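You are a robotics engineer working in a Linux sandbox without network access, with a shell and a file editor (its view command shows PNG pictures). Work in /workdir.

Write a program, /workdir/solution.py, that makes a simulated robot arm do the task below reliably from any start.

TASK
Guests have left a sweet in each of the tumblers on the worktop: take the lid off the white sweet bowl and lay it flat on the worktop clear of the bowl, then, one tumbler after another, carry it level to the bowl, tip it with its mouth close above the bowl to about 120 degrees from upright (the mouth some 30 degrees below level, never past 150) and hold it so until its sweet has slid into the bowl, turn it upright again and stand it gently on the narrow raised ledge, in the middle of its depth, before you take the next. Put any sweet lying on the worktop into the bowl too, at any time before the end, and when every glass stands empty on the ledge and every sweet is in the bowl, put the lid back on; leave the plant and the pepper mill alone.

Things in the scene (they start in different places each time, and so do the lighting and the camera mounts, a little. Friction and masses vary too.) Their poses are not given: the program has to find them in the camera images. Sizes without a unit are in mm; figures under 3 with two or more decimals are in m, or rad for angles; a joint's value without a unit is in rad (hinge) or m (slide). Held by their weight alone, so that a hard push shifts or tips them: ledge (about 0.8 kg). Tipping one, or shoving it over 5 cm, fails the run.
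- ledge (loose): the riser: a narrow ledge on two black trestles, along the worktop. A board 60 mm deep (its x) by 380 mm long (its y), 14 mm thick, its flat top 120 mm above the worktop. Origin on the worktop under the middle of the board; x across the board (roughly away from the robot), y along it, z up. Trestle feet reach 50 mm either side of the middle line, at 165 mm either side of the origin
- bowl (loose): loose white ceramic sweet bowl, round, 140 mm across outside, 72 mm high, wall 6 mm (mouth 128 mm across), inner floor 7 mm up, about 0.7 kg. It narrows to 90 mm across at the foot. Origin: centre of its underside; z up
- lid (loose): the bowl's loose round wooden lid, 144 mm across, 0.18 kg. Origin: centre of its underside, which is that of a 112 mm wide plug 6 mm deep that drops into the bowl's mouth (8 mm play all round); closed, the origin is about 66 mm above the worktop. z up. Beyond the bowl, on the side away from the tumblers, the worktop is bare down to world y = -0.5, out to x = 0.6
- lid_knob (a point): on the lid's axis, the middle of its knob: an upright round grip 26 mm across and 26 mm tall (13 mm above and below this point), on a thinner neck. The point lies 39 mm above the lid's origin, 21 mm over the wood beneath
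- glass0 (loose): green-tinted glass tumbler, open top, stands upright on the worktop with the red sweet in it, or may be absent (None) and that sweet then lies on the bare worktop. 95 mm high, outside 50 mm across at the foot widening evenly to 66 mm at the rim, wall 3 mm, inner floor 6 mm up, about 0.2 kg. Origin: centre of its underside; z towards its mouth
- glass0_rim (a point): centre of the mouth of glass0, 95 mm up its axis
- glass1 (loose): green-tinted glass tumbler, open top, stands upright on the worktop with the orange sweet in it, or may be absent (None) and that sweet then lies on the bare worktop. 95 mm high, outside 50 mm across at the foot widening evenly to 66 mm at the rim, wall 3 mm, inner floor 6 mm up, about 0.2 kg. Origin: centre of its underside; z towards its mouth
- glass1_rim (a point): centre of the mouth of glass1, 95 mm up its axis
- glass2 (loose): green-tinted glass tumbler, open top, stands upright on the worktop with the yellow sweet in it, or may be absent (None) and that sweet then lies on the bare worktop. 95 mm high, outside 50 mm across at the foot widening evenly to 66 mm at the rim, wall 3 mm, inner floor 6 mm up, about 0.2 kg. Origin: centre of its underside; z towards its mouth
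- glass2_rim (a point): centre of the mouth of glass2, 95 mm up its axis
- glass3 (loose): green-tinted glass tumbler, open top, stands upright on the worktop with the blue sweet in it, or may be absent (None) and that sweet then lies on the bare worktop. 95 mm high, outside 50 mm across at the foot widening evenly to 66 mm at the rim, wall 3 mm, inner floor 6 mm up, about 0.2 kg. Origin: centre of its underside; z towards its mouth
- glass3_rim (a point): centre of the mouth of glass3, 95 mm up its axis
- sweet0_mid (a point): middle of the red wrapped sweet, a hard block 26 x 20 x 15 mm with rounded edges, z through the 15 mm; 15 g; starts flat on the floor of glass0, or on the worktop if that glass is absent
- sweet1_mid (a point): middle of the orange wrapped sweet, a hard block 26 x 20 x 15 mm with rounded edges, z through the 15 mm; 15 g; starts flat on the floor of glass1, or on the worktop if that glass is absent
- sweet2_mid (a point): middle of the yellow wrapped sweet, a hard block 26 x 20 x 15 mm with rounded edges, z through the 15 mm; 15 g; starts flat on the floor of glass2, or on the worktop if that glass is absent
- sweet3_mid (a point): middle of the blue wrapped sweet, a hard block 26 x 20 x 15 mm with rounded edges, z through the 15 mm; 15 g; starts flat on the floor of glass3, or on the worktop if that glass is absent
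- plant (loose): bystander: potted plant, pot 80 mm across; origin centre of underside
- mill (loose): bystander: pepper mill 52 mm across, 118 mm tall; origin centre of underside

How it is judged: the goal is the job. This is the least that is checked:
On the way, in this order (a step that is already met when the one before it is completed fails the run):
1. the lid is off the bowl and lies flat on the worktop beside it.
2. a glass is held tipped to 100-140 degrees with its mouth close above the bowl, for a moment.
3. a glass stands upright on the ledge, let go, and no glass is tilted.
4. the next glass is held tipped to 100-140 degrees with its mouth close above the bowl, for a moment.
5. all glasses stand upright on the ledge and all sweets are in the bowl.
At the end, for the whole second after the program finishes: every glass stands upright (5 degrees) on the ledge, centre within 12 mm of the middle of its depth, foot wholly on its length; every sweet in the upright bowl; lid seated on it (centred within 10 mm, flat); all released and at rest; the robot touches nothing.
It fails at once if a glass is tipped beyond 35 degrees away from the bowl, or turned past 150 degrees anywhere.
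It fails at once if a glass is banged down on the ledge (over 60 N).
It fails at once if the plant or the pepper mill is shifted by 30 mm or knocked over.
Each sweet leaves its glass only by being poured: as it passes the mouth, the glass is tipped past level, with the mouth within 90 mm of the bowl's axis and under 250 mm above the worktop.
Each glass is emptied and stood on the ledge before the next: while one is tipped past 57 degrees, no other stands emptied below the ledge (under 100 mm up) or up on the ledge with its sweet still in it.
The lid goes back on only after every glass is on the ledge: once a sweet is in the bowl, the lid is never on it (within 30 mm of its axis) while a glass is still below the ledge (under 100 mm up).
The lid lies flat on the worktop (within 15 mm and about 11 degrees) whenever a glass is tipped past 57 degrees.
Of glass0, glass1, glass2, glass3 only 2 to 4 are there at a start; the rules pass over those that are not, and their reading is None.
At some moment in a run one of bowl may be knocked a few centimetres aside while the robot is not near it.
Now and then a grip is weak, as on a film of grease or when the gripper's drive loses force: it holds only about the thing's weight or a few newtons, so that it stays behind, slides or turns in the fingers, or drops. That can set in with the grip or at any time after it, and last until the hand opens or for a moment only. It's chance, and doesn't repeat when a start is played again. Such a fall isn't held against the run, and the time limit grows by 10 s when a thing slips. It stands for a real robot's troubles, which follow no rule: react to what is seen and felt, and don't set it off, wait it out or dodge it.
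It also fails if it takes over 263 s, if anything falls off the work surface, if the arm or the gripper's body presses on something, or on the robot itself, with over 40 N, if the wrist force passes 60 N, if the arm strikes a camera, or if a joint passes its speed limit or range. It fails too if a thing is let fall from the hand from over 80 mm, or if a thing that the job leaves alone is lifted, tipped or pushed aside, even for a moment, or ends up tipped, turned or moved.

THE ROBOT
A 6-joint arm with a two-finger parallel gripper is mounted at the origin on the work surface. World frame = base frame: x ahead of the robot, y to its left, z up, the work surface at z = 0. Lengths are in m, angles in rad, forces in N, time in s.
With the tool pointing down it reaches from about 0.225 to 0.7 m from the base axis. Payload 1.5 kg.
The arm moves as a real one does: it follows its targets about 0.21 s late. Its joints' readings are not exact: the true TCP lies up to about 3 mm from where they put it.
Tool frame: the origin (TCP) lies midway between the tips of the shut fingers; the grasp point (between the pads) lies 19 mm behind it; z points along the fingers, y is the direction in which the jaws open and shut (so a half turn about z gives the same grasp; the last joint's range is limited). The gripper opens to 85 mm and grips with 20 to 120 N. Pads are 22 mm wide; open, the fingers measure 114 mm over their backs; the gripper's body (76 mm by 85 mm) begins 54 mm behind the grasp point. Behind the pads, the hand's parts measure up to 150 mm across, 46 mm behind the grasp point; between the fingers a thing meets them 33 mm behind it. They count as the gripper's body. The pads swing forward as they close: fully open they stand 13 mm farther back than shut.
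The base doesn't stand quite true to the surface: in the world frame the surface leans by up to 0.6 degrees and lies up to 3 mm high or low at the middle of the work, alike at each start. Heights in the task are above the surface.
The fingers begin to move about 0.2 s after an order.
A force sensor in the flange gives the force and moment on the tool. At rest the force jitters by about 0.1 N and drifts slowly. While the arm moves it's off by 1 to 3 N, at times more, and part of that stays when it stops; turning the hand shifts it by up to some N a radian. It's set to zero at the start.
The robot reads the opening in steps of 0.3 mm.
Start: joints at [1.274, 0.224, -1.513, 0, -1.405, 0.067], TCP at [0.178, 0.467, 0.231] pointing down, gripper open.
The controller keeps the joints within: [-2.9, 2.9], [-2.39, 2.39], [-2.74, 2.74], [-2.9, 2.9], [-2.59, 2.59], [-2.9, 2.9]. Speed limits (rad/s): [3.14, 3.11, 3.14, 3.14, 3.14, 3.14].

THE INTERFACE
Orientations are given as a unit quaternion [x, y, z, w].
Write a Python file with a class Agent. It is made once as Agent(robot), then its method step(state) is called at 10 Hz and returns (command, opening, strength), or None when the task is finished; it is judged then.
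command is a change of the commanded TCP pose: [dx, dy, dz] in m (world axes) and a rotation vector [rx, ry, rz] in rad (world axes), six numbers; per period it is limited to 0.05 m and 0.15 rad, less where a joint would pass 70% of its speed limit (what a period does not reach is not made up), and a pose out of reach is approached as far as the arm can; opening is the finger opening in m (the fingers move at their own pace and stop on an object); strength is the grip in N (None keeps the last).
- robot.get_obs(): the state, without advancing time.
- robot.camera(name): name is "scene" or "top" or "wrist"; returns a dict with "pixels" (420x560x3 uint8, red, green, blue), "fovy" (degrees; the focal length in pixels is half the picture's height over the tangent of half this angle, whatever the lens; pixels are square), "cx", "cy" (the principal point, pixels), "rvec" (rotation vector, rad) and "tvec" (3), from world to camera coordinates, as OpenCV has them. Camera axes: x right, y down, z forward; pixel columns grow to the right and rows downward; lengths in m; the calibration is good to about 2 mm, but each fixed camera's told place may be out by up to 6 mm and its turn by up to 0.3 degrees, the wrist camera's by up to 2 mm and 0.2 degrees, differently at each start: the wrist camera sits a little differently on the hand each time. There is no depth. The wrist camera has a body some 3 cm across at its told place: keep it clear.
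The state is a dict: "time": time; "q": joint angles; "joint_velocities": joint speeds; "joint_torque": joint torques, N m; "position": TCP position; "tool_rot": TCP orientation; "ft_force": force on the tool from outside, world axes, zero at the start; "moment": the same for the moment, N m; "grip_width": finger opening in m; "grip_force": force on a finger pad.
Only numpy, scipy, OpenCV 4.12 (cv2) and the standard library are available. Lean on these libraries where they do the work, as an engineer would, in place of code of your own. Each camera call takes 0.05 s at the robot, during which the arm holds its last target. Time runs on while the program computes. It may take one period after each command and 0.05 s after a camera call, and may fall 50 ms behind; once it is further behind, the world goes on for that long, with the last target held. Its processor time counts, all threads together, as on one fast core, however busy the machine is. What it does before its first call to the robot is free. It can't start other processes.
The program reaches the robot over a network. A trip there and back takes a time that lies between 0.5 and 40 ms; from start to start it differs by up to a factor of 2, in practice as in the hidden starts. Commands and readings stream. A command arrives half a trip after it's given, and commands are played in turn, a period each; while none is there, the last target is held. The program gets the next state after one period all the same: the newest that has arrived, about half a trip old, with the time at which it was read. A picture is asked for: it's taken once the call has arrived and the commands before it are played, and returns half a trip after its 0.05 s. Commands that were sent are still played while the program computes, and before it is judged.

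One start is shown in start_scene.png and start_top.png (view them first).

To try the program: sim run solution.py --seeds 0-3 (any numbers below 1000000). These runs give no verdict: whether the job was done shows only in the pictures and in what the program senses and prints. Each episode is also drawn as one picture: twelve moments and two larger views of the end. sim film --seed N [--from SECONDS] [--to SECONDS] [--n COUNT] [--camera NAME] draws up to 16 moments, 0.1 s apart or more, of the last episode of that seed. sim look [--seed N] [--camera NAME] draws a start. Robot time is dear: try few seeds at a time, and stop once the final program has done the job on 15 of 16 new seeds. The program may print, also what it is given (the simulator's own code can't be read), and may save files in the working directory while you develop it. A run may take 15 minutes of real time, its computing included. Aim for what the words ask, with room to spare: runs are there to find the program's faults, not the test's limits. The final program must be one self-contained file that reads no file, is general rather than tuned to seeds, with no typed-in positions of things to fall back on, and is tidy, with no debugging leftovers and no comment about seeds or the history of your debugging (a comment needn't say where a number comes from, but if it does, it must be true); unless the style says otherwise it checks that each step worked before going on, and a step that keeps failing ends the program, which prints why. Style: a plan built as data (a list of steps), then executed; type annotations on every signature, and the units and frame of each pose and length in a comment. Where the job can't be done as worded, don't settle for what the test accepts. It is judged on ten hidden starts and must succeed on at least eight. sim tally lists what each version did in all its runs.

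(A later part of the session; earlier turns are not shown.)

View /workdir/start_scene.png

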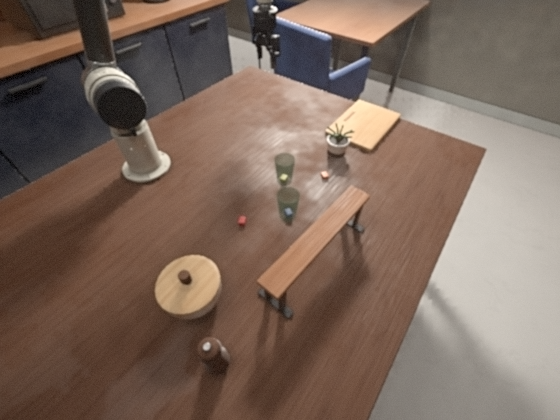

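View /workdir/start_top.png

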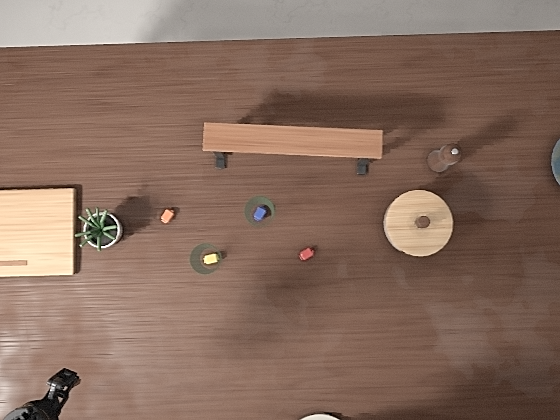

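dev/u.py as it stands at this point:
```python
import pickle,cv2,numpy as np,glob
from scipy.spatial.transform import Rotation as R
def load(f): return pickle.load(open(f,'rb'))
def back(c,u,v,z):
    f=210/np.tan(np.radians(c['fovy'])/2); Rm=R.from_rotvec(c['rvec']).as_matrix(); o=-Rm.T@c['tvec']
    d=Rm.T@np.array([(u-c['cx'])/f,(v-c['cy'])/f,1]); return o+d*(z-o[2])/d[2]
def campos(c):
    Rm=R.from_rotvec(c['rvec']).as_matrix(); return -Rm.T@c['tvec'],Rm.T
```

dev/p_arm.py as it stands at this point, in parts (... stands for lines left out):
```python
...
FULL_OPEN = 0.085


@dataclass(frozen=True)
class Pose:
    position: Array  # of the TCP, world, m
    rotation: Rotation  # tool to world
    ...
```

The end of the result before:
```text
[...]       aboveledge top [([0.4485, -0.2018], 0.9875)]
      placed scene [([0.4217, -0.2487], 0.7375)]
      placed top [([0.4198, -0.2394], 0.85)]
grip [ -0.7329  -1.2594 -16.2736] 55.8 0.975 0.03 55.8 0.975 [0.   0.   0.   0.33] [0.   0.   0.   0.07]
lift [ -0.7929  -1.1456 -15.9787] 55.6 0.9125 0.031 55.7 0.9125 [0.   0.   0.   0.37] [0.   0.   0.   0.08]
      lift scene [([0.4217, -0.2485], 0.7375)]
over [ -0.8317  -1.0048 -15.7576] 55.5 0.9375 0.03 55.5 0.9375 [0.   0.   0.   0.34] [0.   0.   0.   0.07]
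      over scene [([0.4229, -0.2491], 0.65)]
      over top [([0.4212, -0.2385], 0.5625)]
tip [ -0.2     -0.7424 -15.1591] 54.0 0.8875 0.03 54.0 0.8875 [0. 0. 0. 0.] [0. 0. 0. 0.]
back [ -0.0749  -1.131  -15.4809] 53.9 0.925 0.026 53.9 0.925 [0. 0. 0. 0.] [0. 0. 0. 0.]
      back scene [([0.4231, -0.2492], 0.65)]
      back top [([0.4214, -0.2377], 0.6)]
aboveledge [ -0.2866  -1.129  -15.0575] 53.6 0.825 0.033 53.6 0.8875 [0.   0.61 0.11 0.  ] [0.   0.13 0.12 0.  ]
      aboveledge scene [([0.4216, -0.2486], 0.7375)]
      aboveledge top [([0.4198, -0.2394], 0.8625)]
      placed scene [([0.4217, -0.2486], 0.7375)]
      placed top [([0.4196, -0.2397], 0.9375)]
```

```bash
cd /workdir/dev; cat > p_job.py <<'E'
# ------------------------------------------------------------------------------------- clearance

WRIST_CAMERA = np.array([0.077, -0.006, -0.142])  # tool frame, m
WRIST_GAZE = unit(np.array([-0.2, 0.0, 0.98]))  # a line of sight clear of the fingers, tool frame


@dataclass
class Block:
    """An upright obstacle: a level line segment, thickened by radius, from the worktop up to top."""
    centre: Array  # world, m
    radius: float
    top: float
    half_length: Array = field(default_factory=lambda: np.zeros(3))  # centre to one end, world

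    def distance(self, points: Array) -> Array:
        offset, half = (points - self.centre)[:, :2], self.half_length[:2]
        along = np.clip(offset @ half / (half @ half + 1e-12), -1.0, 1.0)
        side = np.linalg.norm(offset - along[:, None] * half, axis=1) - self.radius
        above = points[:, 2] - self.top
        return np.hypot(np.maximum(side, 0), np.maximum(above, 0)) + np.minimum(np.maximum(side, above), 0)


def hand_spheres(opening: float) -> Array:
    """Spheres that roughly fill the hand, camera and wrist: x, y, z, radius (tool frame, m)."""
    share = opening / FULL_OPEN
    setback = 0.013 * share ** 2
    finger = [(x, opening / 2 + 0.007, -setback - z, 0.008) for x in (-0.005, 0.005) for z in (0.007, 0.022)]
    finger += [(0.0, opening / 2 + 0.012, -setback - 0.042, 0.016),
               (0.0, 0.044 + 0.015 * share, -0.068, 0.016), (0.0, 0.048, -0.098, 0.02)]
    trunk = [(0.0, 0.0, -z, 0.045) for z in (0.12, 0.17, 0.24)] + [(0.0, 0.0, -0.308, 0.075)]
    return np.array(finger + [(x, -y, z, r) for x, y, z, r in finger] + trunk + [(*WRIST_CAMERA, 0.018)])


def clearance(poses: Iterable[Pose], spheres: Array, blocks: Sequence[Block]) -> float:
    """The least distance (m) between the spheres, carried through the poses, and the blocks."""
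    centres = np.array([pose.to_world(spheres[:, :3]) for pose in poses])
    radii = np.tile(spheres[:, 3], len(centres))
    return min(float(np.min(block.distance(centres.reshape(-1, 3)) - radii)) for block in blocks)


def viewpoint(point: Array, distance: float, rotation: Rotation) -> Pose:
    """The pose from which the wrist camera sees a world point at this distance."""
    return pose_with(WRIST_CAMERA + distance * WRIST_GAZE, point, rotation)


# -------------------------------------------------------------------------------- a glass in hand

# The glass is gripped from the side with the fingers slanting down, so that rolling the hand
# pours it clear of the fingers. The hand points to the left of the line from the base, which keeps
# the wrist away from its straight (singular) position.
GRIP_SLANT, GRIP_SKEW = np.radians(55), np.radians(35)
GLASS_GRIP_POINT = np.array([0.0, 0.0, -0.018])  # where the glass's axis crosses, tool frame
GLASS_GRIP_HEIGHT = 0.062  # up the glass's axis
POUR_TILT, STUBBORN_TILT = np.radians(120), np.radians(133)
OVER_BOWL = BOWL_HEIGHT + 0.018  # nothing carried over the bowl goes lower
GRIP = 50.0  # N


@dataclass(frozen=True)
class Hold:
    """How a glass sits in the hand."""
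    point: Array  # the point GLASS_GRIP_HEIGHT up its axis, tool frame, m
    slant: float  # the hand's slant at which it is upright

    @property
    def axis(self) -> Array:
        return np.array([np.sin(self.slant), 0.0, -np.cos(self.slant)])

    @property
    def foot(self) -> Array:
        return self.point - GLASS_GRIP_HEIGHT * self.axis

    def upright(self, foot: Array, yaw: float) -> Pose:
        """The pose that holds the glass upright with its foot at a world point."""
        return pose_with(self.foot, foot, hand(yaw, self.slant))

    def placed(self, pose: Pose) -> tuple[Array, Array]:
        """The glass's foot and axis in the world."""
        return pose.to_world(self.foot), pose.rotation.apply(self.axis)

    def differs(self, other: Hold, shift: float, degrees: float) -> bool:
        return bool(np.linalg.norm(self.point - other.point) > shift
                    or abs(self.slant - other.slant) > np.radians(degrees))


NOMINAL_HOLD = Hold(GLASS_GRIP_POINT, GRIP_SLANT)


def pour_path(hold: Hold, bowl: Array, tilt: float) -> list[Pose]:
    """Poses from upright to the tilt, with the mouth over the bowl and as low as is safe."""
    last_slant = max(np.radians(72), tilt + np.radians(7) - hold.slant)
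    last_roll = np.arccos((np.cos(tilt) - np.cos(hold.slant) * np.cos(last_slant))
                          / (np.sin(hold.slant) * np.sin(last_slant)))
    mouth = hold.foot + GLASS_HEIGHT * hold.axis
    spheres = np.vstack([hand_spheres(0.06),
                         np.pad(glass_silhouette(hold.foot, hold.axis)[0][0], ((0, 0), (0, 1)))])
    path = []
    for share in np.linspace(0.0, 1.0, 24):
        rotation = hand(azimuth(bowl) + GRIP_SKEW, hold.slant + share * (last_slant - hold.slant),
                        share * last_roll)
        # The mouth stays a little short of the middle, as the sweet shoots forward.
        pose = pose_with(mouth, bowl - 0.010 * rotation.apply(hold.axis), rotation)
        lowest = np.min(pose.to_world(spheres[:, :3])[:, 2] - spheres[:, 3])
        path.append(pose.moved(UP * (OVER_BOWL - lowest)))
    return path


# ------------------------------------------------------------------------------------------- job

KNOB_GRIP_POINT = np.array([0.0, 0.0, -0.013])  # where the knob's middle is held, tool frame
LID_IN_HAND = KNOB_GRIP_POINT + LID_KNOB * UP  # the lid's origin, tool frame
SWEET_OPENING, KNOB_OPENING = 0.048, 0.060
LEDGE_PITCH, LEDGE_FIRST = 0.097, -0.143  # the glasses' places along the ledge, from its middle


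class Slipped(StepFailed):
    """The thing in the hand has moved in the fingers or left them."""


@dataclass
class Glass:
    colour: str  # of its sweet
    foot: Array  # where it stands or last stood, world, m
    place: float = 0.0  # its place along the ledge, from the middle, m
    emptied: bool = False


@dataclass
class Step:
    """One entry of the plan. After a failed action, recover runs and the step starts again."""
    name: str
    actions: list[Callable[[], Motion]]
    recover: Callable[[], Motion]
    tries: int = 4


def in_reach(point: Array) -> bool:
    return bool(0.2 < np.hypot(point[0], point[1]) < 0.8 and point[0] > 0.15 and -0.52 < point[1] < 0.55)


class Job:
    """What is known of the scene, and the actions that the plan is made of."""

    def __init__(self, robot: Any, arm: Arm) -> None:
        self.robot, self.arm = robot, arm
        self.ledge = np.zeros(3)  # world x, y (m) and the direction across it (rad)
        self.bowl = np.zeros(3)  # origin, world
        self.lid = np.zeros(3)  # origin where it lies or last lay, world
        self.seat_z = LID_SEAT  # world z of the lid's origin on the bowl, as felt by the hand
        self.glasses: list[Glass] = []
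        self.loose_sweets: list[Sweet] = []
        self.bystanders: list[Array] = []  # world
        self.bias = {"top": np.zeros(3), "scene": np.zeros(3)}  # to add to these cameras' findings
        self.hold = NOMINAL_HOLD
        self.way_back: list[Pose] = []  # from tipped to upright, while a glass is being poured

    # ---- looking

    def view(self, camera: str) -> View:
        return View(self.robot.camera(camera))

    def look_from(self, pose: Pose) -> Motion:
        yield from self.travel(pose)
        return self.view("wrist")

    def survey(self) -> Motion:
        """Find everything roughly with the top camera."""
        yield from self.arm.wait(0.1)
        view = self.view("top")
        self.ledge = fit_outlines(view, view.pale, ledge_outline, find_ledge(view), 0.012, 0.1).values
        lids = find_discs(view, view.pale, LID_SEAT + LID_TOP, LID_RADIUS, 0.3, 0.6)
        if not lids:
            raise StepFailed("the lid is not to be seen")
        self.bowl, self.lid = at_height(lids[0], 0.0), at_height(lids[0], LID_SEAT)
        sweets = self.sweets_on_worktop(view)
        self.glasses, self.bystanders = [], []
        for mouth in filter(in_reach, find_discs(view, view.green, GLASS_HEIGHT, GLASS_RIM_RADIUS, 0.08, 0.42)):
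            fit = fit_outlines(view, view.green, lambda p: glass_silhouette(at_height(p, 0.0)),
                               mouth[:2], 0.01, 0.025)
            inside = [sweet for sweet in sweets if gap(sweet.position, fit.values) < GLASS_FOOT_RADIUS]
            if inside and fit.support > 0.55:
                self.glasses.append(Glass(inside[0].colour, at_height(fit.values, 0.0)))
            elif not inside:
                self.bystanders.append(mouth)
        self.loose_sweets = [sweet for sweet in sweets if self.lies_free(sweet)]
        count = len(self.glasses)
        if count < 2 or count + len(self.loose_sweets) != len(SWEET_HUES):
            raise StepFailed(f"{count} glasses and {len(self.loose_sweets)} loose sweets were seen")
        # The nearest glass goes first and farthest along the ledge, so that the hand, which comes
        # from the bowl's side, never has to pass another.
        self.glasses.sort(key=lambda glass: gap(glass.foot, self.bowl))
        for index, glass in enumerate(self.glasses):
            glass.place = LEDGE_FIRST + LEDGE_PITCH * (count - 1 - index)

    def sweets_on_worktop(self, view: View) -> list[Sweet]:
        """The sweets seen by a fixed camera, less the patches that belong to the ledge or lid."""
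        def clear(sweet: Sweet) -> bool:
            pixel = view.project(sweet.position + SWEET_HEIGHT * UP)
            return (self.ledge_block().distance(view.on_plane(pixel[None], LEDGE_HEIGHT))[0] > 0.012
                    and gap(view.on_plane(pixel, self.lid[2] + LID_TOP), self.lid) > LID_RADIUS + 0.005)
        return [sweet for sweet in find_sweets(view) if in_reach(sweet.position) and clear(sweet)]

    def lies_free(self, sweet: Sweet) -> bool:
        return (gap(sweet.position, self.bowl) > BOWL_RADIUS - 0.01
                and all(gap(sweet.position, glass.foot) > GLASS_RIM_RADIUS for glass in self.glasses))

    def measure_ledge(self) -> Motion:
        """Look at the ledge with the wrist camera, which is the accurate one."""
        middle = at_height(self.ledge, LEDGE_HEIGHT)
        view = yield from self.look_from(viewpoint(middle, 0.38, hand(self.ledge[2], np.radians(22))))
        fit = fit_outlines(view, view.pale, ledge_outline, self.ledge, 0.022, 0.1)
        if fit.support < 0.6:
            raise StepFailed("the wrist camera does not find the ledge's edges")
        self.bias["top"] = at_height(fit.values - self.ledge, 0.0)
        self.ledge = fit.values
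        for point in [self.bowl, self.lid, *self.bystanders, *(glass.foot for glass in self.glasses),
                      *(sweet.position for sweet in self.loose_sweets)]:
            point += self.bias["top"]

    def spot_bowl(self, camera: str) -> Array | None:
        """The open bowl's origin as a fixed camera sees it, without that camera's bias."""
        view = self.view(camera)
        rims = [rim for rim in find_discs(view, view.white, BOWL_HEIGHT, BOWL_RADIUS, 0.4, 0.35)
                if gap(rim, self.bowl) < 0.09]
        if not rims:
            return None
        fit = fit_outlines(view, view.white, lambda p: bowl_outline(at_height(p, 0.0)), rims[0][:2], 0.01, 0.2)
        return at_height(fit.values, 0.0) if fit.support > 0.5 else None

    def track_bowl(self) -> bool:
        """Follow the open bowl if it has been knocked aside; True if it has."""
        for camera in ("scene", "top"):
            seen = self.spot_bowl(camera)
            if seen is not None:
                if gap(seen + self.bias[camera], self.bowl) < 0.005:
                    return False
                self.bowl = seen + self.bias[camera]
                return True
        return False

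    def measure_bowl(self) -> Motion:
        """Look down into the open bowl; returns the colours of the sweets in it."""
        self.track_bowl()
        rim = at_height(self.bowl, BOWL_HEIGHT)
        view = yield from self.look_from(viewpoint(rim, 0.27, hand(azimuth(rim))))
        rims = [each for each in find_discs(view, view.white, BOWL_HEIGHT, BOWL_RADIUS, 0.4, 0.5)
                if gap(each, rim) < 0.09]
        if not rims:
            raise StepFailed("the open bowl is not to be seen")
        fit = fit_outlines(view, view.white, bowl_outline, at_height(rims[0], 0.0), 0.008, 0.2)
        if fit.support < 0.4:
            raise StepFailed("the wrist camera does not find the bowl's rim")
        self.bowl = at_height(fit.values, 0.0)
        seen = self.spot_bowl("scene")
        if seen is not None and gap(seen, self.bowl) < 0.022:
            self.bias["scene"] = self.bowl - seen
        shares = colour_shares(view, circle(at_height(self.bowl, BOWL_HEIGHT), BOWL_RADIUS - 0.01))
        return {colour for colour, share in shares.items() if share > 0.007}

    def measure_lid(self) -> Motion:
        """Find the lid wherever it lies; returns its axis (world)."""
        for _ in range(3):
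            aim = self.lid + LID_TOP * UP
            view = yield from self.look_from(viewpoint(aim, 0.27, hand(azimuth(aim))))
            fits = [fit_outlines(view, view.pale, lambda p: lid_outlines(p[:3], unit(np.append(p[3:], 1.0))),
                                 [*at_height(disc, z), 0.0, 0.0], 0.014, 0.1)
                    for z in (0.0, LID_SEAT / 2, LID_SEAT)
                    for disc in find_discs(view, view.pale, z + LID_TOP, LID_RADIUS, 0.3, 0.4)[:1]]
            best = max(fits, key=lambda fit: fit.support, default=Fit(np.zeros(5), 0.0))
            if best.support < 0.55:
                top = self.view("top")
                discs = find_discs(top, top.pale, LID_TOP + LID_SEAT / 2, LID_RADIUS, 0.3, 0.5)
                self.lid = at_height(discs[0] + self.bias["top"], LID_SEAT / 2) if discs else self.lid
                continue
            self.lid, axis = best.values[:3], unit(np.append(best.values[3:], 1.0))
            if gap(self.lid, aim) < 0.02:
                return axis if tilt_of(axis) > np.radians(4) else UP
        raise StepFailed("the lid is not to be seen")

    def measure_glass(self, view: View, glass: Glass) -> bool:
        """Refine where an upright glass stands; False if the picture does not show it there."""
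        def fit_from(start: Array, reach: float) -> Fit:
            return fit_outlines(view, view.green, lambda p: glass_close_up(at_height(p, glass.foot[2])),
                                start[:2], reach, 0.025)
        best = fit_from(glass.foot, 0.008)
        if best.support < 0.75:
            starts = circle(glass.foot, 0.015, count=6)
            best = max([best, *(fit_from(start, 0.008) for start in starts)], key=lambda fit: fit.support)
        if best.support < 0.6:
            return False
        glass.foot = at_height(best.values, glass.foot[2])
        return True

    def measure_hold(self) -> View:
        """Update how the glass sits in the hand, which must be still."""
        view, pose = self.view("wrist"), self.arm.pose

        def fit_from(point: Array, slant: float) -> Fit:
            return fit_outlines(view, view.green, lambda p: glass_close_up(*Hold(p[:3], p[3]).placed(pose)),
                                [*point, slant], 0.006, 0.025)
        best = fit_from(self.hold.point, self.hold.slant)
        if best.support < 0.7:
            best = max([best, *(fit_from(self.hold.point - slide * self.hold.axis, self.hold.slant + turn)
                                for slide in (0.0, 0.014) for turn in (-0.5, -0.25, 0.0, 0.25, 0.5))],
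                       key=lambda fit: fit.support)
        if best.support < 0.5:
            raise Slipped("the glass is not to be seen in the hand")
        self.hold = Hold(best.values[:3], best.values[3])
        return view

    def lid_sag(self) -> float:
        """How far (m) the lid hangs below where it was gripped."""
        view, origin = self.view("wrist"), self.arm.pose.to_world(LID_IN_HAND)
        fit = fit_outlines(view, view.pale, lambda p: lid_outlines(p)[:1], origin, 0.008, 0.1)
        if fit.support < 0.35:
            raise Slipped("the lid is not to be seen in the hand")
        return float(origin[2] - fit.values[2])

    # ---- moving about

    def ledge_block(self) -> Block:
        along = heading(self.ledge[2] + np.pi / 2) * (LEDGE_LENGTH / 2 - 0.01)
        return Block(at_height(self.ledge, 0.0), LEDGE_DEPTH / 2 + 0.002, LEDGE_HEIGHT, along)

    def obstacles(self, but: Glass | None = None) -> list[Block]:
        blocks = [self.ledge_block(), Block(self.bowl, BOWL_RADIUS, BOWL_HEIGHT),
                  Block(self.lid, LID_RADIUS, self.lid[2] + LID_TOP),
                  Block(self.lid, KNOB_RADIUS, self.lid[2] + LID_KNOB + 0.013)]
        blocks += [Block(place, 0.06, 0.14) for place in self.bystanders]
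        return blocks + [Block(glass.foot, GLASS_RIM_RADIUS, glass.foot[2] + GLASS_HEIGHT)
                         for glass in self.glasses if glass is not but]

    def travel(self, goal: Pose, speed: float = 0.32) -> Motion:
        """Go up as far as needed, across, and down to the goal."""
        start, spheres, blocks = self.arm.target, hand_spheres(self.arm.opening), self.obstacles()
        for z in np.arange(max(start.position[2], goal.position[2]), 0.40, 0.02):
            across = [Pose(at_height(pose.position, z), pose.rotation) for pose in (start, goal)]
            # Turning by way of fingers-down keeps the last joint within its range.
            middle = (across[0].position + across[1].position) / 2
            for corners in (across, [across[0], Pose(middle, hand(azimuth(middle))), across[1]]):
                if clearance(densify(corners), spheres, blocks) > 0.025 and self.arm.can_follow([*corners, goal]):
                    yield from self.arm.move(*corners, goal, speed=speed)
                    yield from self.arm.settle()
                    return
        raise StepFailed(f"there is no free way to {np.round(goal.position, 3)}")

    def roomiest(self, approaches: Sequence[list[Pose]], opening: float, but: Glass | None = None) -> list[Pose]:
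        """The first of the approaches with ample room, or else the one with the most."""
        spheres, blocks = hand_spheres(opening), self.obstacles(but)
        rooms = [min(clearance(densify(corners), spheres, blocks), 0.02) for corners in approaches]
        for index in np.argsort(-np.array(rooms), kind="stable"):
            corners = approaches[index]
            above = at_height(corners[0].position, 0.22)
            if rooms[index] > 0 and self.arm.can_follow([Pose(above, hand(azimuth(above))), *corners]):
                return corners
        raise StepFailed("there is no room for the hand")

    def grip(self, name: str, least: float, most: float, tolerance: float) -> Motion:
        """Close on a thing of this width (m), then watch for the width to change by the tolerance."""
        arm = self.arm
        yield from arm.set_fingers(0.0, GRIP)
        width = arm.width
        if not least < width < most:
            raise StepFailed(f"the fingers closed to {width * 1000:.0f} mm on the {name}")

        def watch() -> None:
            if abs(arm.width - width) > tolerance:
                raise Slipped(f"the {name} slipped in the fingers")
        arm.watch = watch

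    def release(self, opening: float, back: float) -> Motion:
        """Open the hand and draw it back along the fingers."""
        self.arm.watch = None
        yield from self.arm.set_fingers(opening)
        yield from self.arm.move(self.arm.target.backed(back), speed=0.15)

    def pause(self) -> Motion:
        yield from self.arm.wait(0.5)

    # ---- the lid

    def pick_up_lid(self) -> Motion:
        arm = self.arm
        arm.opening = KNOB_OPENING
        axis = yield from self.measure_lid()
        on_bowl = abs(self.lid[2] - LID_SEAT) < 0.008 and tilt_of(axis) == 0
        if on_bowl and not any(glass.emptied for glass in self.glasses):
            self.bowl, self.seat_z = at_height(self.lid, 0.0), self.lid[2]
        rotation = Rotation.from_matrix(swing(axis)) * hand(azimuth(self.lid))
        grasp = pose_with(LID_IN_HAND, self.lid, rotation)
        yield from arm.move(grasp.backed(0.05), grasp, speed=0.15)
        yield from arm.settle()
        yield from self.grip("lid's knob", 0.021, 0.030, 0.004)
        high = pose_with(LID_IN_HAND, at_height(self.lid, OVER_BOWL + 0.005), hand(azimuth(self.lid)))
        yield from arm.move(grasp.moved(0.015 * UP), high, speed=0.12)
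        yield from arm.settle()
        if self.lid_sag() > 0.006:
            raise Slipped("the lid slid down in the fingers")

    def lower_lid(self, origin: Array) -> Motion:
        """Carry the lid over a world point and down until it touches; returns its origin's z."""
        arm = self.arm
        goal = pose_with(LID_IN_HAND, origin, hand(azimuth(origin)))
        yield from arm.move(Pose(at_height(goal.position, arm.target.position[2]), goal.rotation), speed=0.2)
        yield from arm.settle()
        sag = max(self.lid_sag(), 0.0)
        yield from arm.move(goal.moved((0.012 + sag) * UP), speed=0.12)
        yield from arm.settle()
        if not (yield from arm.touch_down(0.022 + sag)):
            raise StepFailed("the lid touches nothing")
        return arm.pose.to_world(LID_IN_HAND)[2]

    def lid_rest(self) -> Array:
        """A place (world) on the bare worktop beyond the bowl, 90 mm clear of it."""
        apart = BOWL_RADIUS + LID_RADIUS + 0.09
        y = max(self.bowl[1] - 0.95 * apart, -0.5 + LID_RADIUS + 0.01)
        return np.array([self.bowl[0] - np.sqrt(apart ** 2 - (self.bowl[1] - y) ** 2), y, 0.0])

    def lay_lid_down(self) -> Motion:
        rest = self.lid_rest()
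        yield from self.lower_lid(rest)
        self.lid = rest
        yield from self.release(KNOB_OPENING, 0.06)

    def check_lid_off(self) -> Motion:
        axis = yield from self.measure_lid()
        if tilt_of(axis) > 0 or self.lid[2] > 0.012 or gap(self.lid, self.bowl) < BOWL_RADIUS + LID_RADIUS + 0.03:
            raise StepFailed("the lid does not lie flat and clear of the bowl")

    def seat_lid(self) -> Motion:
        self.track_bowl()
        z = yield from self.lower_lid(at_height(self.bowl, self.seat_z))
        if z > self.seat_z + 0.004:
            raise StepFailed(f"the lid stops {(z - self.seat_z) * 1000:.0f} mm above its seat")
        self.lid = at_height(self.bowl, self.seat_z)
        yield from self.release(KNOB_OPENING, 0.06)

    def check_lid_on(self) -> Motion:
        axis = yield from self.measure_lid()
        if tilt_of(axis) > 0 or abs(self.lid[2] - self.seat_z) > 0.004:
            raise StepFailed("the lid is not seated")

    def recover_lid(self) -> Motion:
        """Lay the lid down if it is still in the hand, and open the hand for a new grip."""
        arm = self.arm
        arm.watch = None
        yield from arm.settle()
        if arm.opening == 0 and 0.02 < arm.width < 0.03 and gap(arm.pose.position, self.lid) > 0.02:
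            high = at_height(arm.target.position, OVER_BOWL + 0.012 + LID_IN_HAND[2])
            yield from arm.move(Pose(high, arm.target.rotation), speed=0.12)
            yield from self.lay_lid_down()
        elif arm.opening == 0:
            origin = arm.pose.to_world(LID_IN_HAND)
            if arm.width > 0.02:
                yield from self.lower_lid(self.lid)
            self.lid = at_height(origin, min(origin[2], LID_SEAT))
            yield from self.release(KNOB_OPENING, 0.06)

    # ---- loose sweets

    def pick_up_sweet(self, sweet: Sweet) -> Motion:
        arm = self.arm
        arm.opening = SWEET_OPENING
        view = yield from self.look_from(viewpoint(sweet.position, 0.29, hand(azimuth(sweet.position))))
        seen = min(find_sweets(view), key=lambda each: gap(each.position, sweet.position), default=None)
        if seen is None or gap(seen.position, sweet.position) > 0.03:
            raise StepFailed("the sweet is not where it was seen")
        sweet.position = seen.position
        # Jaws across its width if there is room, else along its length; the least turn first.
        turn = (seen.yaw - azimuth(seen.position) + np.pi / 2) % np.pi - np.pi / 2
        turns = turn - np.sign(turn) * np.pi / 2 * np.array([0, 1, -1, 2])
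        rotations = [hand(azimuth(seen.position) + each) for each in turns]
        above, low = self.roomiest([[Pose(at_height(seen.position, z), rotation) for z in (0.14, 0.012)]
                                    for rotation in rotations], SWEET_OPENING)
        yield from self.travel(above)
        yield from arm.move(low.moved(0.012 * UP), speed=0.18)
        yield from arm.settle()
        if not (yield from arm.touch_down(0.04)) or arm.pose.position[2] > 0.006:
            raise StepFailed("the fingers do not reach the worktop beside the sweet")
        yield from arm.move(arm.target.moved(0.005 * UP))
        yield from self.grip("sweet", 0.011, 0.036, 0.009)
        yield from arm.move(above, speed=0.18)

    def drop_sweet(self, sweet: Sweet) -> Motion:
        arm = self.arm
        for _ in range(2):
            self.track_bowl()
            yield from self.travel(Pose(at_height(self.bowl, 0.12), hand(azimuth(self.bowl))), speed=0.25)
            if not self.track_bowl():
                break
        yield from arm.move(Pose(at_height(self.bowl, 0.045), arm.target.rotation), speed=0.15)
        yield from arm.settle()
        yield from self.release(arm.width + 0.014, 0.09)
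        if sweet.colour not in (yield from self.measure_bowl()):
            raise StepFailed("the sweet is not to be seen in the bowl")

    def find_sweet(self, sweet: Sweet) -> Motion:
        """Look for a missing sweet with the fixed cameras, with the arm out of their way."""
        yield from self.stand_aside()
        for camera in ("top", "scene"):
            for seen in self.sweets_on_worktop(self.view(camera)):
                if seen.colour == sweet.colour and self.lies_free(seen):
                    sweet.position = seen.position + self.bias[camera]
                    return
        raise StepFailed(f"the {sweet.colour} sweet is nowhere to be seen")

    def gather_sweet(self, sweet: Sweet) -> Motion:
        """Put the sweet into the bowl, unless it has dropped in already."""
        if sweet not in self.loose_sweets:
            if sweet.colour in (yield from self.measure_bowl()):
                return
            yield from self.find_sweet(sweet)
        self.loose_sweets = [each for each in self.loose_sweets if each is not sweet]
        yield from self.pick_up_sweet(sweet)
        yield from self.drop_sweet(sweet)

    def gather_strays(self) -> Motion:
        """See that all the sweets are in the bowl, and fetch any that is not."""
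        for colour in sorted(set(SWEET_HUES) - (yield from self.measure_bowl())):
            yield from self.gather_sweet(Sweet(colour, np.zeros(3), 0.0))

    def recover_sweet(self) -> Motion:
        """Open the hand low down, so that nothing falls far, and rise."""
        arm = self.arm
        arm.watch = None
        yield from arm.settle()
        if arm.opening == 0 and arm.width > 0.008 and arm.pose.position[2] > 0.05:
            yield from self.travel(Pose(at_height(self.bowl, 0.12), hand(azimuth(self.bowl))))
            yield from arm.move(Pose(at_height(self.bowl, 0.045), arm.target.rotation), speed=0.15)
        yield from self.release(SWEET_OPENING, max(0.14 - arm.target.position[2], 0.001))

    def stand_aside(self) -> Motion:
        """Draw the arm back so that both fixed cameras see the worktop."""
        yield from self.travel(Pose(np.array([0.10, 0.36, 0.25]), hand(1.2)))

    # ---- the glasses

    def ledge_spot(self, glass: Glass, along: float | None = None) -> Array:
        """A point (world) on the middle line of the ledge's top: by default the glass's place."""
        along = glass.place if along is None else along
        return at_height(self.ledge, LEDGE_HEIGHT) + along * heading(self.ledge[2] + np.pi / 2)

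    def hand_yaw(self, foot: Array) -> float:
        """The hand's direction for a glass here; on the ledge, well clear of the next glass."""
        yaw = azimuth(foot) + GRIP_SKEW
        return max(yaw, self.ledge[2] + np.radians(42)) if foot[2] > LEDGE_HEIGHT / 2 else yaw

    def pick_up_glass(self, glass: Glass) -> Motion:
        arm = self.arm
        arm.opening = FULL_OPEN
        self.track_bowl()
        yaws = self.hand_yaw(glass.foot) + np.radians([0, 12, -12, 24, 36, -24, 50])
        grasps = [NOMINAL_HOLD.upright(glass.foot, yaw) for yaw in yaws]
        ready, grasp = self.roomiest([[each.backed(0.08), each] for each in grasps], FULL_OPEN, glass)
        if not self.measure_glass((yield from self.look_from(ready)), glass):
            raise StepFailed("the glass is not where it was seen")
        grasp = pose_with(NOMINAL_HOLD.foot, glass.foot, grasp.rotation)
        yield from arm.move(grasp.backed(0.06), grasp, speed=0.12)
        yield from arm.settle()
        yield from self.grip("glass", 0.055, 0.065, 0.0013)
        self.hold = NOMINAL_HOLD
        self.measure_hold()
        gripped = self.hold
        yield from arm.move(grasp.moved(UP * max(OVER_BOWL - glass.foot[2], 0.015)), speed=0.12)
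        yield from arm.settle()
        self.measure_hold()
        if self.hold.differs(gripped, 0.004, 5):
            raise Slipped("the glass moved in the fingers as it was lifted")

    def pour(self, glass: Glass) -> Motion:
        arm = self.arm
        if glass.emptied:
            return
        lifted = self.hold
        self.track_bowl()
        for _ in range(2):
            yield from arm.move(pour_path(self.hold, self.bowl, POUR_TILT)[0], speed=0.2)
            yield from arm.settle()
            if not self.track_bowl():
                break
        self.measure_hold()
        if self.hold.differs(lifted, 0.004, 5):
            raise Slipped("the glass moved in the fingers on the way to the bowl")
        for tilt in (POUR_TILT, STUBBORN_TILT, STUBBORN_TILT):
            path = pour_path(self.hold, self.bowl, tilt)
            self.way_back = path[::-1]
            yield from arm.move(*path)
            yield from arm.wait(1.0)
            for _ in range(5):
                rim = glass_rim(*self.hold.placed(arm.pose))
                if colour_shares(self.view("wrist"), rim)[glass.colour] < 0.02:
                    break
                yield from arm.wait(0.4)
            yield from self.turn_upright(glass)
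            if glass.emptied:
                return
        raise StepFailed("the sweet does not leave the glass")

    def turn_upright(self, glass: Glass) -> Motion:
        """Go back along the pouring path, rise, and see whether the glass is empty."""
        arm = self.arm
        nearest = int(np.argmin([(pose.rotation * arm.target.rotation.inv()).magnitude()
                                 for pose in self.way_back]))
        yield from arm.move(*self.way_back[nearest:],
                            self.way_back[-1].moved(UP * (LEDGE_HEIGHT + 0.018 - OVER_BOWL)))
        self.way_back = []
        yield from arm.settle()
        view = self.measure_hold()
        glass.emptied = max(colour_shares(view, glass_floor(*self.hold.placed(arm.pose))).values()) < 0.19

    def stand_on_ledge(self, glass: Glass) -> Motion:
        """Carry the glass to the ledge's near end and just above the board to its place."""
        arm = self.arm
        spot = self.ledge_spot(glass)
        here = self.hold.placed(arm.target)[0]
        spots = [spot] if self.ledge_block().distance(here[None])[0] < 0.03 else \
            [self.ledge_spot(glass, LEDGE_FIRST), spot]
        yield from arm.move(arm.target.moved(UP * (LEDGE_HEIGHT + 0.018 - here[2])), speed=0.12)
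        yield from arm.move(*[self.hold.upright(each + 0.018 * UP, self.hand_yaw(each)) for each in spots],
                            speed=0.2)
        yield from self.set_glass_down(glass, spot)
        if not self.measure_glass(self.view("wrist"), glass):
            raise StepFailed("the glass does not stand on the ledge")
        if not self.stands_well(glass):
            raise StepFailed(f"the glass stands {gap(glass.foot, spot) * 1000:.0f} mm from its place")

    def stands_well(self, glass: Glass) -> bool:
        miss = glass.foot - self.ledge_spot(glass)
        return bool(abs(miss @ heading(self.ledge[2])) < 0.007 and np.linalg.norm(miss) < 0.014)

    def set_glass_down(self, glass: Glass, spot: Array) -> Motion:
        """Stand the glass, which hangs above the spot (world), on it and draw the hand back."""
        arm = self.arm
        yaw = azimuth(arm.target.rotation.apply(UP))
        yield from arm.settle()
        for _ in range(3):
            before = self.hold
            self.measure_hold()
            yield from arm.move(self.hold.upright(spot + 0.010 * UP, yaw), speed=0.1)
            yield from arm.settle()
            if not self.hold.differs(before, 0.002, 2):
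                break
        arm.watch = None
        touched = yield from arm.touch_down(0.02)
        glass.foot = self.hold.placed(arm.pose)[0] if touched else spot
        yield from self.release(FULL_OPEN, 0.085)
        yield from arm.settle()

    def recover_glass(self, glass: Glass) -> Motion:
        """Stand the glass down for a new grip if it is still in the hand; else find it."""
        arm = self.arm
        arm.watch = None
        if self.way_back:
            yield from self.turn_upright(glass)
        yield from arm.settle()
        if arm.opening == 0 and arm.width > 0.045:
            self.measure_hold()
            here = self.hold.placed(arm.pose)[0]
            if glass.emptied:
                yield from self.stand_on_ledge(glass)
                return
            if gap(here, glass.foot) > 0.02:
                yield from arm.move(self.hold.upright(at_height(here, OVER_BOWL), self.hand_yaw(glass.foot)),
                                    self.hold.upright(at_height(glass.foot, OVER_BOWL), self.hand_yaw(glass.foot)),
                                    speed=0.2)
            yield from self.set_glass_down(glass, glass.foot)
            return
        if arm.opening == 0:
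            yield from self.release(FULL_OPEN, 0.06)
        yield from self.find_glass(glass)

    def find_glass(self, glass: Glass) -> Motion:
        yield from self.stand_aside()
        self.view("top"), self.view("scene")

    def serve_glass(self, glass: Glass) -> Motion:
        if glass.emptied and self.stands_well(glass):
            return
        yield from self.pick_up_glass(glass)
        yield from self.pour(glass)
        yield from self.stand_on_ledge(glass)

    # ---- the plan

    def opening_plan(self) -> list[Step]:
        return [Step("survey the worktop", [self.survey], self.pause),
                Step("measure the ledge", [self.measure_ledge], self.pause)]

    def main_plan(self) -> list[Step]:
        return [
            Step("take the lid off", [self.pick_up_lid, self.lay_lid_down, self.check_lid_off], self.recover_lid),
            Step("measure the bowl", [self.measure_bowl], self.pause),
            *(Step(f"put the loose {sweet.colour} sweet in the bowl", [partial(self.gather_sweet, sweet)],
                   self.recover_sweet) for sweet in self.loose_sweets),
            *(Step(f"empty the glass with the {glass.colour} sweet and stand it on the ledge",
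                   [partial(self.serve_glass, glass)], partial(self.recover_glass, glass))
              for glass in self.glasses),
            Step("see that every sweet is in the bowl", [self.gather_strays], self.recover_sweet),
            Step("put the lid back on", [self.pick_up_lid, self.seat_lid, self.check_lid_on], self.recover_lid),
        ]

    def execute(self, step: Step) -> Motion:
        """Do a step, recovering and trying again when it fails; False if it keeps failing."""
        for attempt in range(step.tries):
            try:
                if attempt:
                    yield from step.recover()
                for action in step.actions:
                    yield from action()
                print(f"{self.arm.state['time']:5.1f} s  done: {step.name}")
                return True
            except StepFailed as failure:
                print(f"{self.arm.state['time']:5.1f} s  failed: {step.name}: {failure}")
        print(f"Giving up: could not {step.name} in {step.tries} tries.")
        return False

    def run(self) -> Motion:
        for make_plan in (self.opening_plan, self.main_plan):
            for step in make_plan():
                if not (yield from self.execute(step)):
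                    return


class Agent:
    def __init__(self, robot: Any) -> None:
        self.arm = Arm(robot.get_obs())
        self.job = Job(robot, self.arm)
        self.commands = self.job.run()

    def step(self, state: dict[str, Any]) -> Command | None:
        self.arm.state = state
        return next(self.commands, None)
E
sed -i 's/^@dataclass\nclass Sweet/X/' p_vision.py; python3 - <<'E'
s=open('/workdir/dev/p_vision.py').read().replace("@dataclass\nclass Sweet","@dataclass(eq=False)\nclass Sweet"); open('/workdir/dev/p_vision.py','w').write(s)
E
cat > rec_tail.py <<'E'


import pickle as _pk, os as _os, sys as _sys, time as _t, traceback as _tb
_Base=Agent
class _Rob:
    def __init__(s,r,a): s.r=r; s.a=a
    def get_obs(s): return s.r.get_obs()
    def camera(s,n):
        d=s.r.camera(n); f=_sys._getframe(2)
        s.a.pics.append((f.f_code.co_name+'<'+f.f_back.f_code.co_name,s.a.arm.state,{n:d})); return d
class Agent(_Base):
    def __init__(s,robot):
        s.pics=[];s.log=[]; s.raw=robot
        super().__init__(_Rob(robot,s))
    def step(s,st):
        try: c=super().step(st)
        except Exception: print(_tb.format_exc()); c=None
        g=s.commands; names=[]
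        while g is not None and getattr(g,'gi_frame',None): names.append(g.gi_code.co_name); g=g.gi_yieldfrom
        s.log.append(('/'.join(names[2:-1]),st,s.arm.target.position,s.arm.opening))
        if c is None or st['time']>258:
            s.pics.append(('end',st,{n:s.raw.camera(n) for n in ('top','scene','wrist')}))
            f='/workdir/dev/rec/%s_%d.pkl'%(_t.strftime('%H%M%S'),int(s.pics[0][2]['top']['pixels'].sum())%1000)
            _pk.dump((s.log,s.pics),open(f,'wb')); j=s.job
            print('REC',f,'miss',[np.round((g.foot-j.ledge_spot(g))*1000,1).tolist() for g in j.glasses],'lid',np.round((j.lid-at_height(j.bowl,j.seat_z))*1000,1))
            return None
        return c
E
mkdir -p rec; cat > build.sh <<'E'
cd /workdir/dev; cat p_head.py p_vision.py p_arm.py p_job.py > ../solution.py; cp ../solution.py v.py; cat ../solution.py rec_tail.py > rec.py
E
sh build.sh; cd ..; time sim run dev/rec.py --seeds 0-2
```

```text
seed 0: ran (120.63 s, 0.47 s of it while the program computed)
  peaks (forces smoothed over 0.04 s; joint_speed as a share of its limit): {'wrist_N': 28.17, 'joint_speed': 0.51}
  printed:
      0.1 s  done: survey the worktop
      3.4 s  done: measure the ledge
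     17.1 s  done: take the lid off
     19.1 s  done: measure the bowl
     36.4 s  done: put the loose blue sweet in the bowl
     55.3 s  done: put the loose red sweet in the bowl
     79.2 s  done: empty the glass with the orange sweet and stand it on the ledge
    103.3 s  done: empty the glass with the yellow sweet and stand it on the ledge
    105.7 s  done: see that every sweet is in the bowl
    119.0 s  done: put the lid back on
    REC /workdir/dev/rec/084549_719.pkl miss [[-0.8, 2.3, 0.6], [0.2, 0.7, 0.9]] lid [ 0.1 -0.7  0.4]
seed 1: ran (138.63 s, 0.43 s of it while the program computed)
  peaks (forces smoothed over 0.04 s; joint_speed as a share of its limit): {'wrist_N': 23.87, 'joint_speed': 0.52}
  printed:
      0.1 s  done: survey the worktop
      3.3 s  done: measure the ledge
     17.4 s  done: take the lid off
     19.6 s  done: measure the bowl
     45.0 s  done: empty the glass with the red sweet and stand it on the ledge
     70.4 s  done: empty the glass with the blue sweet and stand it on the ledge
     95.5 s  done: empty the glass with the yellow sweet and stand it on the ledge
    121.2 s  done: empty the glass with the orange sweet and stand it on the ledge
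    123.7 s  done: see that every sweet is in the bowl
    137.0 s  done: put the lid back on
    REC /workdir/dev/rec/084631_951.pkl miss [[-0.6, 1.3, -2.1], [-0.5, 1.5, -1.9], [-0.6, 1.1, -0.6], [-0.1, 0.5, -0.1]] lid [0.9 0.9 0.1]
seed 2: ran (139.64 s, 0.92 s of it while the program computed)
  peaks (forces smoothed over 0.04 s; joint_speed as a share of its limit): {'wrist_N': 31.56, 'joint_speed': 0.5}
  printed:
      0.1 s  done: survey the worktop
      3.4 s  done: measure the ledge
     17.3 s  done: take the lid off
     19.3 s  done: measure the bowl
     39.0 s  done: put the loose blue sweet in the bowl
     55.2 s  done: put the loose orange sweet in the bowl
     79.7 s  done: empty the glass with the yellow sweet and stand it on the ledge
    104.2 s  done: empty the glass with the red sweet and stand it on the ledge
    106.5 s  done: see that every sweet is in the bowl
    117.0 s  failed: put the lid back on: the lid stops 4 mm above its seat
    138.0 s  done: put the lid back on
    REC /workdir/dev/rec/084623_489.pkl miss [[-0.0, 1.6, -1.1], [-0.1, 1.0, 0.2]] lid [ 0.  -0.9  0.2]
seed 0 drawn, picture: /workdir/pics/film_21_0.png
seed 1 drawn, picture: /workdir/pics/film_21_1.png
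seed 2 drawn, picture: /workdir/pics/film_21_2.png
3 run

real	2m32.924s
user	0m0.032s
sys	0m0.000s
```

View /workdir/pics/film_21_1.png

```bash
cd /workdir/dev; cat > ana.py <<'E'
import sys
from u import *
np.set_printoptions(precision=1,suppress=True,linewidth=200)
def dump(f,t0,t1,k=1):
    log,pics=load(f)
    for t,s,p,o in log[::k]:
        if t0<=s['time']<=t1: print(round(s['time'],1),t[-40:],s['position']*1000,round(p[2]*1000,1),s['ft_force'],o,round(s['grip_width']*1000,1),round(s['grip_force'],1))
def summ(f):
    log,pics=load(f); print(f)
    seg=[]
    for l in log+[('',log[-1][1],0,1)]:
        if l[3]==0: seg.append(l)
        elif seg:
            s=seg[9:] or seg; w=np.array([x[1]['grip_width'] for x in s])*1000; g=np.array([x[1]['grip_force'] for x in s])
            print('   grip %.1f-%.1f'%(seg[0][1]['time'],seg[-1][1]['time']),seg[0][0].split('/')[-3],'w %.1f-%.1f F %.0f-%.0f'%(w.min(),w.max(),g.min(),g.max())); seg=[]
    F=np.array([np.linalg.norm(l[1]['ft_force']) for l in log]); pk=[]
    while F.max()>17: i=F.argmax(); pk.append((round(log[i][1]['time'],1),round(F[i]),log[i][0][-32:])); F[max(0,i-15):i+15]=0
    print('   ',pk)
if __name__=='__main__':
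    if len(sys.argv)>2 and not sys.argv[2].endswith('pkl'): dump(sys.argv[1],*map(float,sys.argv[2:4]),*map(int,sys.argv[4:]))
    else:
        for f in sys.argv[1:]: summ(f)
E
python3 ana.py rec/*.pkl; python3 ana.py rec/084623_489.pkl 108 117.5 2
```

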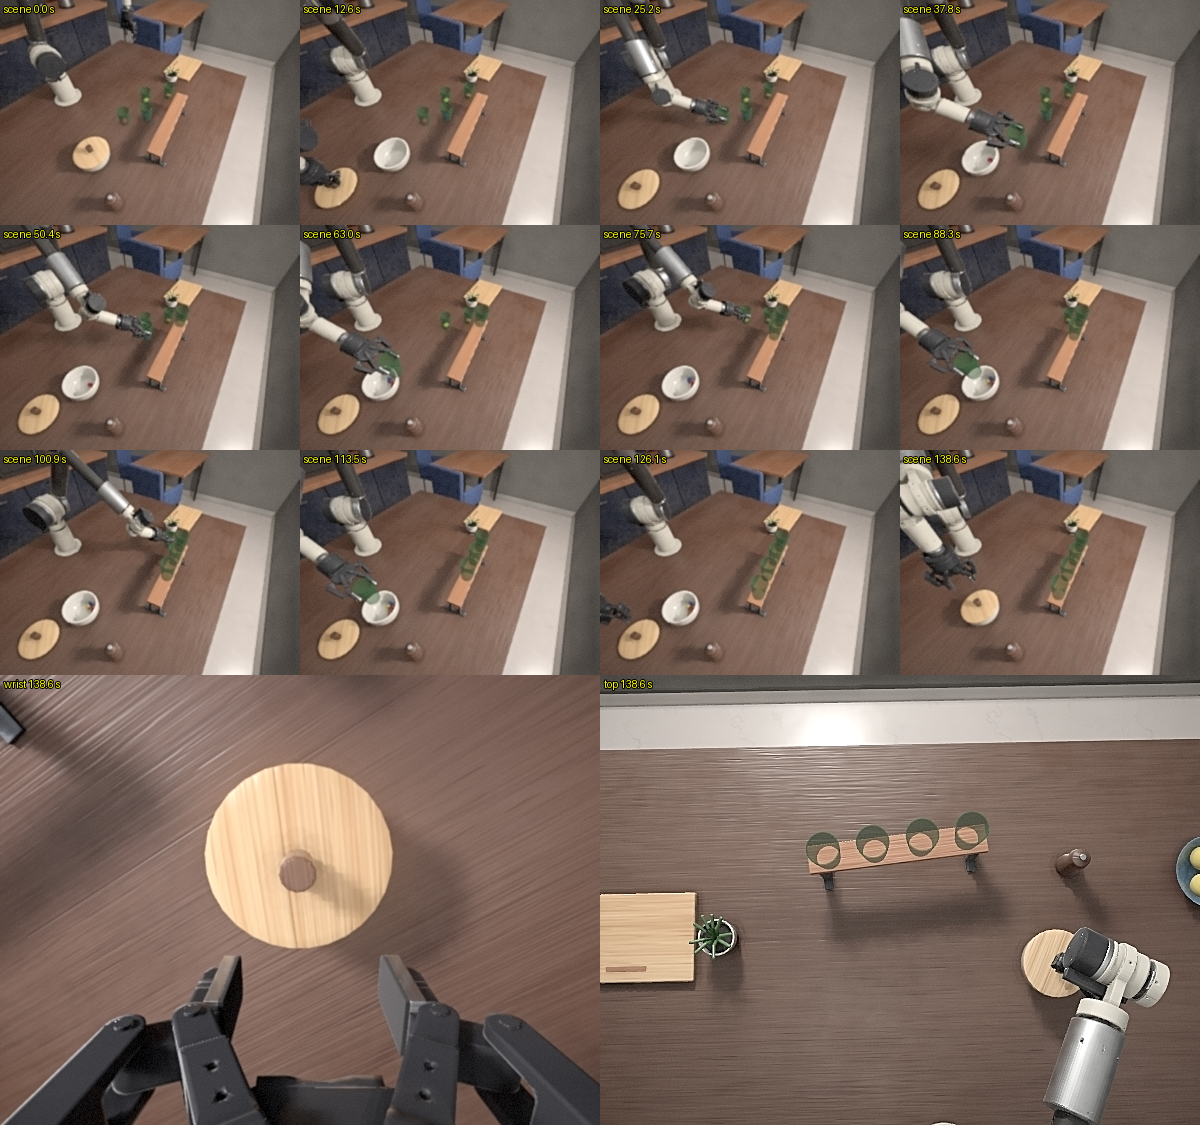

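```text
rec/084549_719.pkl
   grip 7.4-14.2 grip w 24.6-24.6 F 49-50
   grip 27.8-33.4 grip w 18.7-18.7 F 50-50
   grip 45.7-52.3 grip w 18.7-18.7 F 49-50
   grip 59.9-77.1 grip w 60.0-60.4 F 53-54
   grip 83.4-101.2 grip w 60.0-60.4 F 53-54
   grip 109.2-116.0 grip w 24.6-24.6 F 49-50
    [(46.1, 33, 't/pick_up_sweet/grip/set_fingers'), (28.2, 21, 't/pick_up_sweet/grip/set_fingers'), (60.3, 19, 's/pick_up_glass/grip/set_fingers'), (83.8, 19, 's/pick_up_glass/grip/set_fingers')]
rec/084623_489.pkl
   grip 7.5-14.4 grip w 24.6-24.6 F 49-50
   grip 29.5-36.0 grip w 24.6-24.6 F 49-49
   grip 46.8-52.2 grip w 18.7-18.7 F 51-51
   grip 59.8-77.6 grip w 59.7-59.7 F 53-55
   grip 84.0-102.1 grip w 59.7-59.7 F 53-54
   grip 110.2-123.2 grip w 24.6-25.7 F 13-50
   grip 127.9-135.0 grip w 24.6-24.6 F 49-50
    [(29.9, 32, 't/pick_up_sweet/grip/set_fingers'), (46.4, 26, 'gather_sweet/pick_up_sweet/move'), (14.7, 20, 'id_down/release/set_fingers/wait')]
rec/084631_951.pkl
   grip 7.6-14.6 grip w 24.6-26.0 F 4-50
   grip 24.1-42.9 grip w 59.7-59.7 F 53-55
   grip 48.8-68.3 grip w 59.7-59.7 F 53-55
   grip 74.3-93.4 grip w 61.1-61.1 F 54-54
   grip 99.8-119.1 grip w 60.7-60.7 F 54-54
   grip 127.3-134.1 grip w 24.6-24.6 F 49-50
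    [(14.8, 26, 'id_down/release/set_fingers/wait')]
108.1 measure_lid/look_from/travel/settle/wait [ 376.2 -393.4  147.8] 141.2 [-2.5 -0.4  0.1] 0.06 60.0 0.0
108.3 _lid/measure_lid/look_from/travel/settle [ 376.2 -394.2  143.1] 141.2 [-2.  -0.   0.5] 0.06 60.0 0.0
108.7 pick_up_lid/move [ 375.8 -394.5  142. ] 137.3 [-2.   0.   0.3] 0.06 60.0 0.0
108.9 pick_up_lid/move [ 376.1 -394.9  140.6] 119.6 [-2.2 -0.4  1. ] 0.06 60.0 0.0
109.1 pick_up_lid/move [ 378.5 -397.1  130.5] 92.4 [-2.1 -0.2  0.1] 0.06 60.0 0.0
109.3 pick_up_lid/move [ 382.6 -400.8  106.5] 63.8 [-2.9  0.1 -0.1] 0.06 60.0 0.0
109.5 pick_up_lid/move [ 391.8 -405.5   80.2] 38.3 [-2.3 -1.7 -0.2] 0.06 60.0 0.0
109.7 pick_up_lid/move [ 397.9 -409.1   56. ] 27.5 [-1.8 -1.   0.7] 0.06 60.0 0.0
109.9 pick_up_lid/settle/wait [ 396.4 -407.3   35.2] 26.7 [-1.8 -0.5 -0.1] 0.06 60.0 0.0
110.1 pick_up_lid/settle/wait [ 396.4 -407.    28.7] 26.7 [-2.9 -0.1 -0.2] 0.06 60.0 0.0
110.3 pick_up_lid/grip/set_fingers/wait [ 396.4 -406.8   27.7] 26.7 [-2.9  0.2 -0.2] 0.0 60.0 0.0
110.5 pick_up_lid/grip/set_fingers/wait [ 396.2 -406.7   27.4] 26.7 [-2.9 -0.5 -0.5] 0.0 49.3 0.0
110.7 pick_up_lid/grip/set_fingers [ 396.3 -406.8   27.5] 26.7 [-3.  -0.3  9.2] 0.0 24.6 48.5
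110.9 pick_up_lid/move [ 396.3 -406.8   27.5] 30.0 [-3.1 -0.7  9.4] 0.0 24.6 48.6
111.1 pick_up_lid/move [ 396.3 -406.8   27.5] 45.0 [-3.1 -0.6  9.6] 0.0 24.6 48.6
111.3 pick_up_lid/move [ 394.1 -404.7   30.1] 67.9 [-2.4 -0.4 -2.9] 0.0 24.6 49.1
111.5 pick_up_lid/move [ 394.7 -405.3   51.9] 91.5 [-2.6 -0.9 -1.3] 0.0 24.6 49.1
111.7 pick_up_lid/move [ 396.  -406.5   77.4] 111.8 [-2.3 -0.  -3.9] 0.0 24.6 49.1
111.9 pick_up_lid/move [ 396.3 -406.7  100.2] 120.4 [-1.9 -0.6 -2.1] 0.0 24.6 49.1
112.1 pick_up_lid/settle/wait [ 396.4 -406.8  115.6] 121.0 [-2.6 -0.9 -1.9] 0.0 24.6 49.1
112.3 pick_up_lid/settle/wait [ 396.2 -406.6  120.4] 121.0 [-2.6 -0.4 -2.3] 0.0 24.6 49.1
112.6 seat_lid/lower_lid/move [ 396.1 -406.5  121.4] 121.0 [-2.1 -0.2 -2.4] 0.0 24.6 49.1
112.8 seat_lid/lower_lid/move [ 397.5 -405.5  122.1] 121.0 [-2.7 -1.5 -2.6] 0.0 24.6 49.1
113.0 seat_lid/lower_lid/move [ 405.  -394.6  124. ] 121.0 [-2.4 -1.  -2.6] 0.0 24.6 49.1
113.2 seat_lid/lower_lid/move [ 418.8 -368.   122.2] 121.0 [-2.9 -0.4 -1.7] 0.0 24.6 49.1
113.4 seat_lid/lower_lid/move [ 437.1 -336.7  122.3] 121.0 [-2.2  0.  -0.8] 0.0 24.6 49.1
113.6 seat_lid/lower_lid/move [ 455.8 -304.5  122.3] 121.0 [-2.8 -1.  -2.2] 0.0 24.6 49.1
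113.8 seat_lid/lower_lid/move [ 474.5 -272.2  122.4] 121.0 [-2.4 -1.4 -1.8] 0.0 24.6 49.1
114.0 seat_lid/lower_lid/move [ 491.2 -240.8  122.4] 121.0 [-2.8 -0.7 -2.7] 0.0 24.6 49.1
114.2 seat_lid/lower_lid/settle/wait [ 503.6 -220.2  123. ] 121.0 [-2.2 -0.3 -1.9] 0.0 24.6 49.1
114.4 seat_lid/lower_lid/settle/wait [ 508.3 -213.9  121.8] 121.0 [-1.8 -0.8 -2.1] 0.0 24.6 49.1
114.7 seat_lid/lower_lid/move [ 509.3 -213.1  121.6] 118.6 [-2.1 -1.5 -1.9] 0.0 24.6 49.1
114.9 seat_lid/lower_lid/move [ 509.3 -212.8  121. ] 110.0 [-1.8 -1.1 -2.1] 0.0 24.6 49.1
115.1 seat_lid/lower_lid/move [ 510.9 -213.3  117.9] 104.1 [-1.2 -0.3 -1.1] 0.0 24.6 49.1
115.3 seat_lid/lower_lid/settle/wait [ 509.8 -212.8  108.8] 103.7 [-1.8 -0.7 -2.1] 0.0 24.6 49.1
115.5 seat_lid/lower_lid/settle/wait [ 509.3 -212.6  105.1] 103.7 [-2.2 -0.8 -1.3] 0.0 24.6 49.1
115.7 seat_lid/lower_lid/touch_down/mean_force [ 509.3 -212.6  104.6] 103.7 [-2.4 -1.3 -0.5] 0.0 25.7 13.3
115.9 seat_lid/lower_lid/touch_down [ 509.2 -212.6  104.4] 102.5 [-2.5 -1.2 -1.4] 0.0 24.6 49.1
116.1 seat_lid/lower_lid/touch_down [ 509.2 -212.6  104.1] 100.1 [-2.5 -1.3 -1.4] 0.0 24.6 49.1
116.3 seat_lid/lower_lid/touch_down [ 509.1 -212.6  101.8] 97.7 [-2.6 -0.7 -0.9] 0.0 24.6 49.1
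116.5 seat_lid/lower_lid/touch_down [ 509.1 -212.6   99.6] 95.3 [-2.3 -0.9 -1.2] 0.0 24.6 49.1
116.7 seat_lid/lower_lid/touch_down [ 509.1 -212.6   97.2] 92.9 [-2.1 -0.7 -1.3] 0.0 24.6 49.1
116.9 seat_lid/lower_lid/touch_down [ 509.2 -212.6   95.1] 94.5 [-1.8 -0.3  3.4] 0.0 24.6 49.8
117.1 recover_lid/settle/wait [ 509.6 -213.    94.7] 94.5 [-2.7  1.1  8.7] 0.0 24.6 50.5
117.3 recover_lid/move [ 509.6 -213.    94.7] 95.1 [-2.5  1.2  8.5] 0.0 24.6 50.5
117.5 recover_lid/move [ 509.6 -213.    94.7] 103.2 [-2.6  1.2  8.5] 0.0 24.6 50.5
```

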